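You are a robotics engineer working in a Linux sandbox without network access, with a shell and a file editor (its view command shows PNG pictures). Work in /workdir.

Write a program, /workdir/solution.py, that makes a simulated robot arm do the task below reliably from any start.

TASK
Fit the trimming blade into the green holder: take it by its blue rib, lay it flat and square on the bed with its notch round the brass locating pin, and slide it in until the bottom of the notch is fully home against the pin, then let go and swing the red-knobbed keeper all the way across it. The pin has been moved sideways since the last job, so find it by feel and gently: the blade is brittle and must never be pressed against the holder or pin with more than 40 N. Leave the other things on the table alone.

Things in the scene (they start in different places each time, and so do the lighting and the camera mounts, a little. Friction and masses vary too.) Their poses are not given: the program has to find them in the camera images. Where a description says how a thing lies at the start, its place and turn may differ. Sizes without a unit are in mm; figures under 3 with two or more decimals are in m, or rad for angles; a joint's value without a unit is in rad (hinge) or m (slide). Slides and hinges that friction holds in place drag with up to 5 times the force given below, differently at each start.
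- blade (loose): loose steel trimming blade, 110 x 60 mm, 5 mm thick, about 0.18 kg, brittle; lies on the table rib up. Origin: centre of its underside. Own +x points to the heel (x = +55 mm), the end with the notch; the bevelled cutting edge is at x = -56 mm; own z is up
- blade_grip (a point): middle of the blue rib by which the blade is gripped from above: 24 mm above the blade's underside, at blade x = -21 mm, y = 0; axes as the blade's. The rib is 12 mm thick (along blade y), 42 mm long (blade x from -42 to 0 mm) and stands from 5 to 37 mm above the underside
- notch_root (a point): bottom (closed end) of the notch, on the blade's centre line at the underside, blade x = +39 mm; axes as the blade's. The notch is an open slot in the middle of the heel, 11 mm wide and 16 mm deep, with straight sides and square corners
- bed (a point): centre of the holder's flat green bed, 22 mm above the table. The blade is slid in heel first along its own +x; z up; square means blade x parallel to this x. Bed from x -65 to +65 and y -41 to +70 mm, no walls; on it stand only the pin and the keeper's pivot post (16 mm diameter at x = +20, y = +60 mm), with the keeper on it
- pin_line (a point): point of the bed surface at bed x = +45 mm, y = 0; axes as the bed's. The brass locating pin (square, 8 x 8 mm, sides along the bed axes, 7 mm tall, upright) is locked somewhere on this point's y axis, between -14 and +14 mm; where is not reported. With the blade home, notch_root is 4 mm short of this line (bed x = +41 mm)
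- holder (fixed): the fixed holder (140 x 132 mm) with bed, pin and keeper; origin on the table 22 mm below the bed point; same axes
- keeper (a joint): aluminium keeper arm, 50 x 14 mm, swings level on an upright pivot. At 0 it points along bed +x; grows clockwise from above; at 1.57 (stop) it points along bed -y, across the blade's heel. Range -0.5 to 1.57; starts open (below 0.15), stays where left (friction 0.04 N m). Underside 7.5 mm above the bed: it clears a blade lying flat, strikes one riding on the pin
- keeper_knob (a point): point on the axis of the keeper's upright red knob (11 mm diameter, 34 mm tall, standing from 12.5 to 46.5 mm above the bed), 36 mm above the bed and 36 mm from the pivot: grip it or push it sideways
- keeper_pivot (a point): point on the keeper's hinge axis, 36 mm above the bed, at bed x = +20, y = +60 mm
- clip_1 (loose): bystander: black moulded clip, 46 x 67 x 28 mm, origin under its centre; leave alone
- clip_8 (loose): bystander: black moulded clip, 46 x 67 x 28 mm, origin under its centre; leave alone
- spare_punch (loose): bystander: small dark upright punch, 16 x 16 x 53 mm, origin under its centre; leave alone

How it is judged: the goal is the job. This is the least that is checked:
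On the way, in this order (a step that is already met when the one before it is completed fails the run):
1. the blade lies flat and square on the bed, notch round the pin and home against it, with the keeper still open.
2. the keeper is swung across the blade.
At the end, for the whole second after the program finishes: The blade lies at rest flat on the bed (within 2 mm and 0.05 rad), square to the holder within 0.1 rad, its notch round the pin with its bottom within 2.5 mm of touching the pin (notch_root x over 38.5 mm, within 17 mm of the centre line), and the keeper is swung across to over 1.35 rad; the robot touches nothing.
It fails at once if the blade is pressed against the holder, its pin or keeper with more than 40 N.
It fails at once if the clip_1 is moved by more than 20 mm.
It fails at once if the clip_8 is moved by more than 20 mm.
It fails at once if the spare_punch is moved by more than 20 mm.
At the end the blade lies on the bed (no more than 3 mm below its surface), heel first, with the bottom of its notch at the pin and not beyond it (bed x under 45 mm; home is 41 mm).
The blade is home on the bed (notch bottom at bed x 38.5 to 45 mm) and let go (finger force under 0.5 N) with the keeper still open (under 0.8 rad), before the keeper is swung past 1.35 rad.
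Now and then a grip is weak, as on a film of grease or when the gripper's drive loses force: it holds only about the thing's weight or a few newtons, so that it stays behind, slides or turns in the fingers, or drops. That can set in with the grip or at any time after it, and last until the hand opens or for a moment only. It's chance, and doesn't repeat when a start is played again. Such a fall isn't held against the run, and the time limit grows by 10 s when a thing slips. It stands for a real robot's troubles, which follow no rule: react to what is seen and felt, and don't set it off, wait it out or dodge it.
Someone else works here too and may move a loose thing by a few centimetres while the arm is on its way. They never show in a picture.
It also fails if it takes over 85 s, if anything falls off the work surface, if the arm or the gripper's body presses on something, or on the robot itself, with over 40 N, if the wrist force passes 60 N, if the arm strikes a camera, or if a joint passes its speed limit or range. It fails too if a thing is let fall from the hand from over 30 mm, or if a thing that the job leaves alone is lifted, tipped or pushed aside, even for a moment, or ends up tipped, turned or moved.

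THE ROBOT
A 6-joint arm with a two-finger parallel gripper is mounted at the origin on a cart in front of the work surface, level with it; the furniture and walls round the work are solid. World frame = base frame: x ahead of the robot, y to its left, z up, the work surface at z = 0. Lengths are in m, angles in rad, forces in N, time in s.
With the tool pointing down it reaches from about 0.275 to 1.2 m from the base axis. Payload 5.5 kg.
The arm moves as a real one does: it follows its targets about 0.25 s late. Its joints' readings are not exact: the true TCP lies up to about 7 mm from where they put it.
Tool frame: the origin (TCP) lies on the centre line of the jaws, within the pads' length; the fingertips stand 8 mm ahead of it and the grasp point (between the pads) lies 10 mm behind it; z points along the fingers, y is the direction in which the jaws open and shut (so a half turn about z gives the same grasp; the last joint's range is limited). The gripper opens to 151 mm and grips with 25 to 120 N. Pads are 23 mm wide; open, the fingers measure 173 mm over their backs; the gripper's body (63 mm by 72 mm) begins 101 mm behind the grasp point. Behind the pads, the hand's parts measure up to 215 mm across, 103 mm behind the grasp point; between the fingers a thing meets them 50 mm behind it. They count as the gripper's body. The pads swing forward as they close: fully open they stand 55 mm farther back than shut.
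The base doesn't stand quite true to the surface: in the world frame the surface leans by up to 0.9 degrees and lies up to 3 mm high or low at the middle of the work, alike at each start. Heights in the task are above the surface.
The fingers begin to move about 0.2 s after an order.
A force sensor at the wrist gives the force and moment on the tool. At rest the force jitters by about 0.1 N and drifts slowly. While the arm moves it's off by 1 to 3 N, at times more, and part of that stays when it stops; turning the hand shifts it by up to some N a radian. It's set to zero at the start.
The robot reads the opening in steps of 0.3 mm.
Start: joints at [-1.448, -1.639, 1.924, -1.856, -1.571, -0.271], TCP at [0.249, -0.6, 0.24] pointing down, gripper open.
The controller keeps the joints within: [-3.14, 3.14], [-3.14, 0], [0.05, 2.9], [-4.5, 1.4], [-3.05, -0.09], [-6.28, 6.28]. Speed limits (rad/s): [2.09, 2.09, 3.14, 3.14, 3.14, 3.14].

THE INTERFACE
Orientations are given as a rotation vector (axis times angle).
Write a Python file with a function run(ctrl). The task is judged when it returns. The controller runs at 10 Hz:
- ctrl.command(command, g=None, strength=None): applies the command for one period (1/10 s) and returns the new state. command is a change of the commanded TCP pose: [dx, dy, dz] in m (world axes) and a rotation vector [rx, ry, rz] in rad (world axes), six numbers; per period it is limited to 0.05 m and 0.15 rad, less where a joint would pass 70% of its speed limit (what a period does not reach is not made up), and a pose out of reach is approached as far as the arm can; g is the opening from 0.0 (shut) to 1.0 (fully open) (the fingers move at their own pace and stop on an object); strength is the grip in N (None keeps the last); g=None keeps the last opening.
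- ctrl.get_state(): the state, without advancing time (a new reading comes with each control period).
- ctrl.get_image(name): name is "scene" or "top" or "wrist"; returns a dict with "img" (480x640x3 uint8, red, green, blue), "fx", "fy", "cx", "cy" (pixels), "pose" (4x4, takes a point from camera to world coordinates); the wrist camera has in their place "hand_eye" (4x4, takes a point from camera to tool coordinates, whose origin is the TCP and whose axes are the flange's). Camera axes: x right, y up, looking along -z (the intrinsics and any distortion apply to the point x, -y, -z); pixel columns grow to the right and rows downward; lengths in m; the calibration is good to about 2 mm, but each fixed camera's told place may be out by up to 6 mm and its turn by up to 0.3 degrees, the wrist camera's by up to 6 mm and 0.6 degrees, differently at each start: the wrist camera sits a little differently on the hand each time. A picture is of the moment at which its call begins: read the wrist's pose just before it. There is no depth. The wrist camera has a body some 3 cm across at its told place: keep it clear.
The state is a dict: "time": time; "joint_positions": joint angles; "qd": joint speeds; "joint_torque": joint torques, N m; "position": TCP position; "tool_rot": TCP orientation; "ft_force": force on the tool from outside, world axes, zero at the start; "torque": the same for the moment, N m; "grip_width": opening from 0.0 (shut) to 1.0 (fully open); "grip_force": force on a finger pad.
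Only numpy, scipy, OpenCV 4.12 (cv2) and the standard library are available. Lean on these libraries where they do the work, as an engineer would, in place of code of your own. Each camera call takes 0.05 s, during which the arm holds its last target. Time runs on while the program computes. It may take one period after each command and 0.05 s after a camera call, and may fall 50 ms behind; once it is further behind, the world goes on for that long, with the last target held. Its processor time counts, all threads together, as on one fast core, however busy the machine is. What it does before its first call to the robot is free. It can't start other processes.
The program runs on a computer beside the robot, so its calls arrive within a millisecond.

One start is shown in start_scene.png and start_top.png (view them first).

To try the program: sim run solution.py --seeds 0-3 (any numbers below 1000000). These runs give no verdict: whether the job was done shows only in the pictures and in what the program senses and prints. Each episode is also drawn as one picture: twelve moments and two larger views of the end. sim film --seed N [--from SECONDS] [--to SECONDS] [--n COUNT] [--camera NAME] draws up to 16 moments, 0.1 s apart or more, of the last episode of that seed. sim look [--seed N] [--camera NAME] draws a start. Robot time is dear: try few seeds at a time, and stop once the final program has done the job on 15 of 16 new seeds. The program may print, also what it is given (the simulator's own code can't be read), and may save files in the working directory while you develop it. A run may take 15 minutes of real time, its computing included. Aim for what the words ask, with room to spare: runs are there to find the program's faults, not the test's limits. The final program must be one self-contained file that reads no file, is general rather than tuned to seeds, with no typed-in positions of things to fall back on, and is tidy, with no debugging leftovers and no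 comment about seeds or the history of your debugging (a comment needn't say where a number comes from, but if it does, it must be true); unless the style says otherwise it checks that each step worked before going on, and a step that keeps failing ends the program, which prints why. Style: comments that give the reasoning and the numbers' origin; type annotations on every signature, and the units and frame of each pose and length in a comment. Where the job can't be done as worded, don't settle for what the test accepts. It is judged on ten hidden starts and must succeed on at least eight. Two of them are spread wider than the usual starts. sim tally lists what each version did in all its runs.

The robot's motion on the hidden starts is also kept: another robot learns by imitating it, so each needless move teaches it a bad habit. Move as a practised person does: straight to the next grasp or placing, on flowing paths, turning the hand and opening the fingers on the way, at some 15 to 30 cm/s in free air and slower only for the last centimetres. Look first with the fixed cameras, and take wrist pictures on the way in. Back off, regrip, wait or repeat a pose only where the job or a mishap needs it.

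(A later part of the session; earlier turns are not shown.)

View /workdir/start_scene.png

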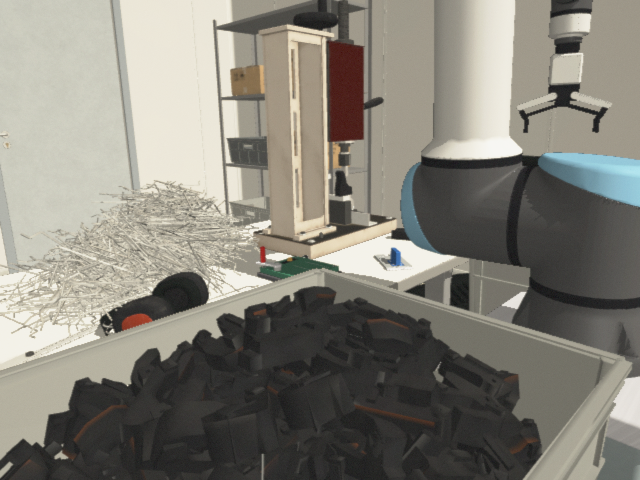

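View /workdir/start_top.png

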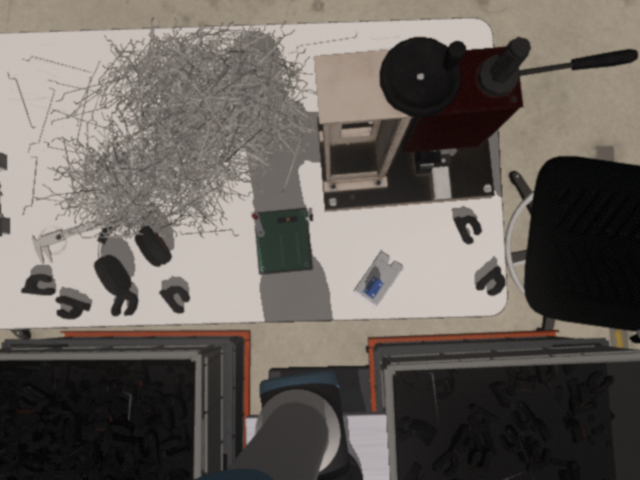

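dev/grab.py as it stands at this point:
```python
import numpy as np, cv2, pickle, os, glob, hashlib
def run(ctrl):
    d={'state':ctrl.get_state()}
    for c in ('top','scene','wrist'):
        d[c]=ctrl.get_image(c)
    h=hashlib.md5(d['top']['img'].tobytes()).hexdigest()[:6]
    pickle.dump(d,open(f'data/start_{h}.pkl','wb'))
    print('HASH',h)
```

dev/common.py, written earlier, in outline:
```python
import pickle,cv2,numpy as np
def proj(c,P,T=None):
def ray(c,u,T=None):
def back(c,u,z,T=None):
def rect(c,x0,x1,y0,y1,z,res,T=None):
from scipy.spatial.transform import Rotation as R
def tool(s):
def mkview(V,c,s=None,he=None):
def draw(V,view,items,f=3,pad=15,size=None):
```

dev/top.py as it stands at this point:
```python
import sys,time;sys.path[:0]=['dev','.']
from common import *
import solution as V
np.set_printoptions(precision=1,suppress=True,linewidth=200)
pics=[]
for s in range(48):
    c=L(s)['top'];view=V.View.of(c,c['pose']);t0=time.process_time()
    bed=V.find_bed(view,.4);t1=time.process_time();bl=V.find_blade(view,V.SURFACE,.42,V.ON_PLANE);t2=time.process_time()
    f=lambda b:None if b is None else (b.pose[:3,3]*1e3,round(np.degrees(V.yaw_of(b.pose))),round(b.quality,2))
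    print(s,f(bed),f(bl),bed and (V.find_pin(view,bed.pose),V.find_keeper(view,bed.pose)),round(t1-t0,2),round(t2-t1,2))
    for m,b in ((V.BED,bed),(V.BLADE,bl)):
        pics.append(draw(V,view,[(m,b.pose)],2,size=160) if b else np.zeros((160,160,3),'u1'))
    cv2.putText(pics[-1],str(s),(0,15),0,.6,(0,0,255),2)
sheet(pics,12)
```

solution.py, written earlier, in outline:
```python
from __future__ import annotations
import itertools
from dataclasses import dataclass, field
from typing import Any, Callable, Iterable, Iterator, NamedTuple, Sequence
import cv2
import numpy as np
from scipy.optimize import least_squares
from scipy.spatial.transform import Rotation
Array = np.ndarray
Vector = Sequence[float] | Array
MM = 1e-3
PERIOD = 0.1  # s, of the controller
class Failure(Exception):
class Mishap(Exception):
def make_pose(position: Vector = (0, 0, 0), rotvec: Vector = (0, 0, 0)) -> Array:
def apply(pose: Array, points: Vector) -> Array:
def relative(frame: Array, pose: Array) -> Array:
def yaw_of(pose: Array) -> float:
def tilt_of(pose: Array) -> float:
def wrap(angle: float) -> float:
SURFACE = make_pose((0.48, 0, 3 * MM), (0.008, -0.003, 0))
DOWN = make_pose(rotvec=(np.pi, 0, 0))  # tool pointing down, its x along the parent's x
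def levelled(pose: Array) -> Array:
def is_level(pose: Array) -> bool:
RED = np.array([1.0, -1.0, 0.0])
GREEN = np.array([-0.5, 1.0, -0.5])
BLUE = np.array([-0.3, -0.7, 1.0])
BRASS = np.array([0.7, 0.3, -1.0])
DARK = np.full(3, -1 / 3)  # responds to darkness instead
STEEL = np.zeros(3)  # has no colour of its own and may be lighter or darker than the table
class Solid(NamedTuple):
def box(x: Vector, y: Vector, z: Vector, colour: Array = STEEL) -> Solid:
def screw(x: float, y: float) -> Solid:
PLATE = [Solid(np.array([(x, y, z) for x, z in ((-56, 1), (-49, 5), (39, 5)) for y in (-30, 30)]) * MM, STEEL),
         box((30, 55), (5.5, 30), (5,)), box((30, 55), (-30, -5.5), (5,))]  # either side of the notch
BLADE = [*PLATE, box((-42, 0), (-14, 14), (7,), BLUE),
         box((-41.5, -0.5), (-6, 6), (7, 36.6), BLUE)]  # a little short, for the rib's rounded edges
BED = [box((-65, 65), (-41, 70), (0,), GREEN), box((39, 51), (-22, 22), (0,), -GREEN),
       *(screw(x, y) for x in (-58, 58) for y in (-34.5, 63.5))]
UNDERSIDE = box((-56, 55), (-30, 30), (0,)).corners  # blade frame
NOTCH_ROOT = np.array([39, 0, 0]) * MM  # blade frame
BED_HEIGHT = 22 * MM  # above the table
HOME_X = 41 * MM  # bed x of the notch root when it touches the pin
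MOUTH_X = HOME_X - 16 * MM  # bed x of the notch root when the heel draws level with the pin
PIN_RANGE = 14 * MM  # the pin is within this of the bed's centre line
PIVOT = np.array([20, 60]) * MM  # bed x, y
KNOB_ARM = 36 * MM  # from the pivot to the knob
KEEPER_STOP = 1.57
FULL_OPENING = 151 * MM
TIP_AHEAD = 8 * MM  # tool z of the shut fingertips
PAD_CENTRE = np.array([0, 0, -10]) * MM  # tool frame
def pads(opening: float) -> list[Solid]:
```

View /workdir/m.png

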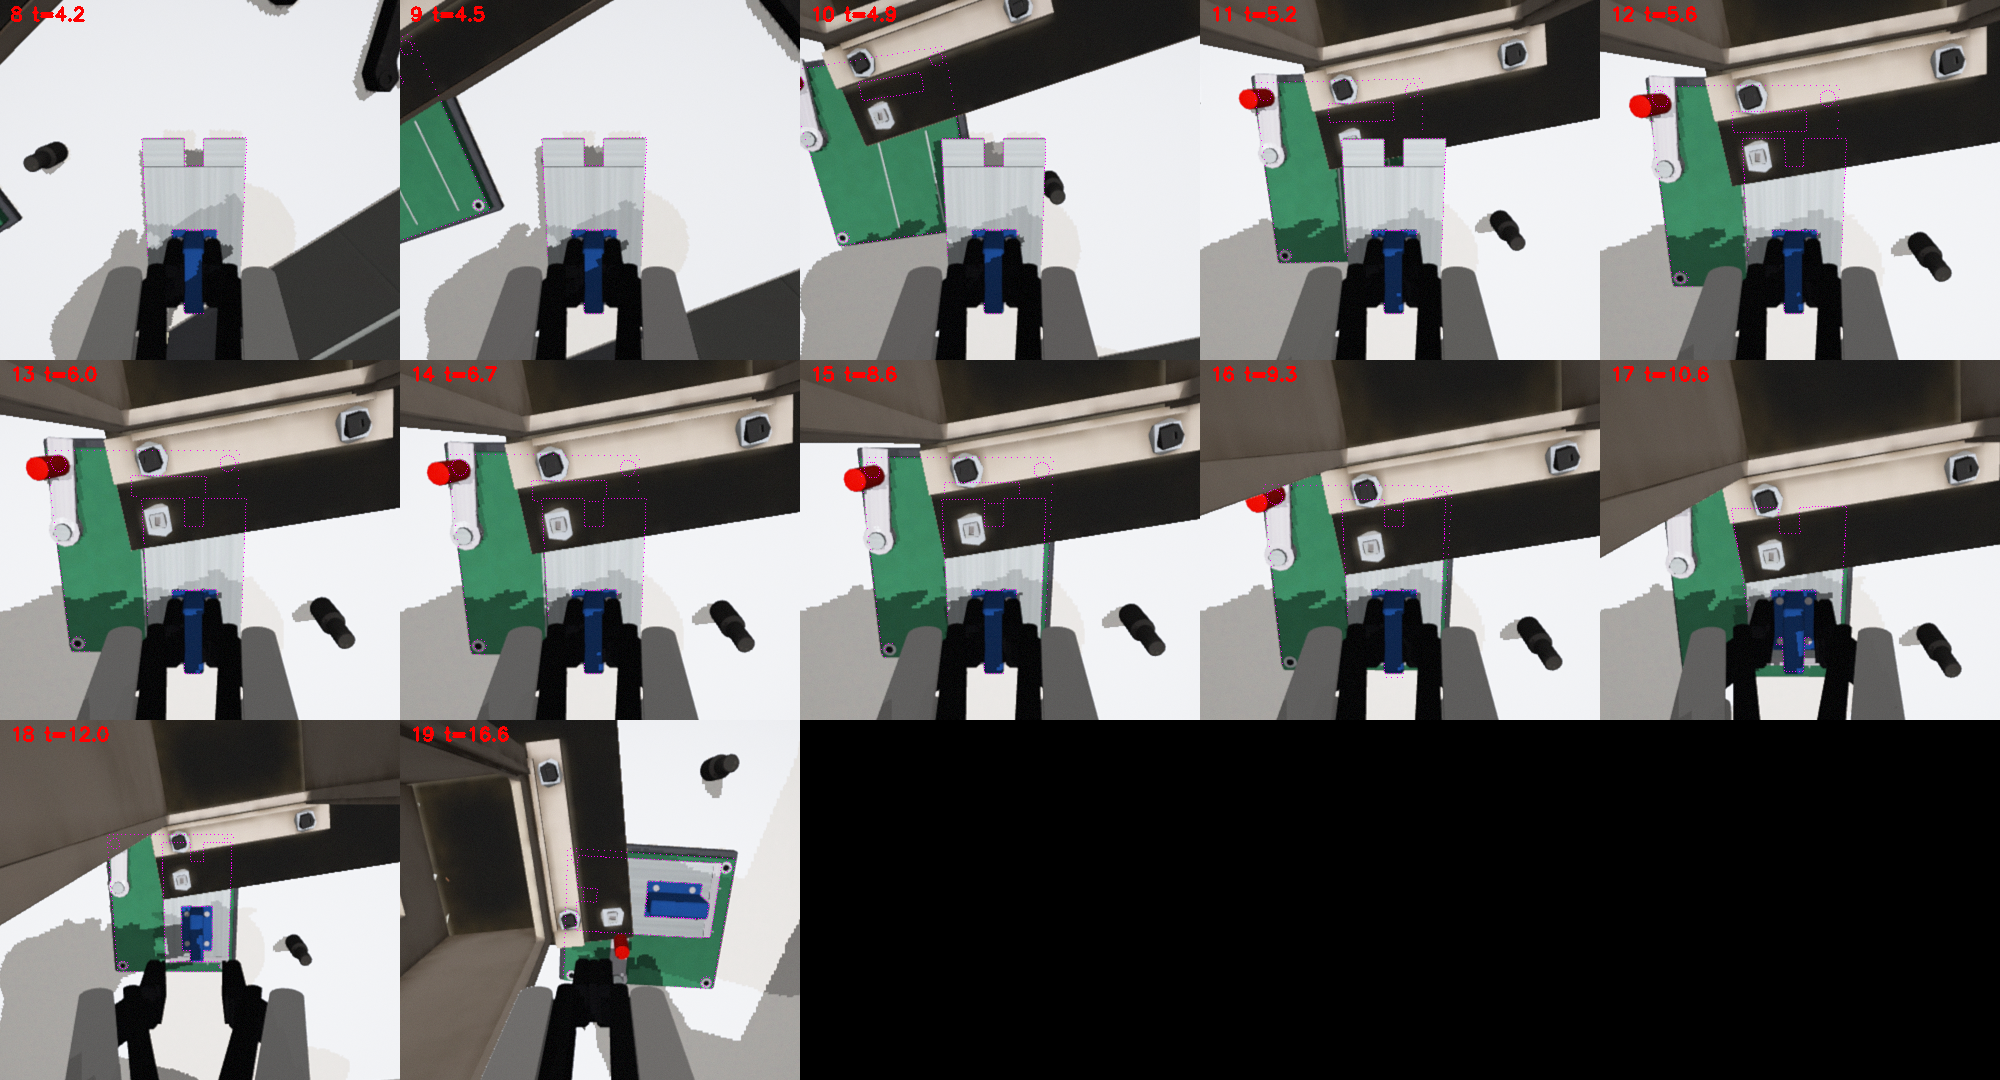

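```bash
cd /workdir; sim run dev/grab.py --seeds 48-139 > log.txt; python3 - <<'E'
import re,os
t=open('/workdir/log.txt').read()
for s,h in re.findall(r'seed (\d+):.*?HASH (\w+)',t,flags=re.S):
    os.rename(f'/workdir/data/start_{h}.pkl',f'/workdir/data/s{int(s):03d}.pkl')
E
cat > dev/top.py <<'E'
import sys,time;sys.path[:0]=['dev','.']
from common import *
import solution as V
np.set_printoptions(precision=0,suppress=True,linewidth=200)
pics=[]
for s in range(140):
    c=L(s)['top'];view=V.View.of(c,c['pose'])
    bed=V.find_bed(view,.42);bl=V.find_blade(view,V.SURFACE,.42,V.ON_PLANE)
    f=lambda b:(b.pose[:2,3]*1e3,round(np.degrees(V.yaw_of(b.pose))),round(b.quality,2))
    if bed.quality<.75 or bl.quality<.58: print(s,f(bed),f(bl))
    pics.append(draw(V,view,[(V.BLADE,bl.pose)],2,size=136))
    cv2.putText(pics[-1],str(s),(0,15),0,.5,(0,0,255),1)
sheet(pics,14)
E
OMP_NUM_THREADS=1 python3 dev/top.py
```

View /workdir/m.png

```text
0 (array([460., 156.]), -17, 0.92) (array([480.,   0.]), 0, 0.0)
6 (array([457., 161.]), -4, 0.92) (array([ 493., -170.]), -74, 0.53)
8 (array([502., 140.]), 10, 0.88) (array([ 582., -169.]), -157, 0.49)
14 (array([452., 140.]), 13, 0.8) (array([ 596., -129.]), 174, 0.51)
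20 (array([521.,  18.]), 1, 0.72) (array([ 409., -238.]), 97, 0.68)
27 (array([589., -50.]), -6, 0.54) (array([ 443., -268.]), -43, 0.92)
60 (array([483., -10.]), 17, 0.84) (array([ 611., -127.]), -60, 0.44)
68 (array([535.,  85.]), 4, 0.88) (array([ 593., -247.]), -90, 0.33)
73 (array([590., -46.]), 17, 0.59) (array([ 428., -166.]), 108, 0.93)
75 (array([538., -30.]), 7, 0.86) (array([ 597., -230.]), -124, 0.51)
81 (array([573., -25.]), 4, 0.67) (array([ 408., -260.]), -93, 0.93)
103 (array([582.,  -9.]), 13, 0.7) (array([ 443., -252.]), 54, 0.74)
106 (array([593., -24.]), -1, 0.62) (array([ 596., -164.]), -97, 0.6)
117 (array([549., -59.]), -5, 0.63) (array([ 536., -248.]), -177, 0.87)
124 (array([533.,  55.]), 8, 0.91) (array([ 612., -223.]), 178, 0.49)
130 (array([557.,  56.]), -3, 0.94) (array([402., -65.]), 114, 0.26)
137 (array([544., -46.]), 4, 0.67) (array([ 461., -223.]), 164, 0.79)
```

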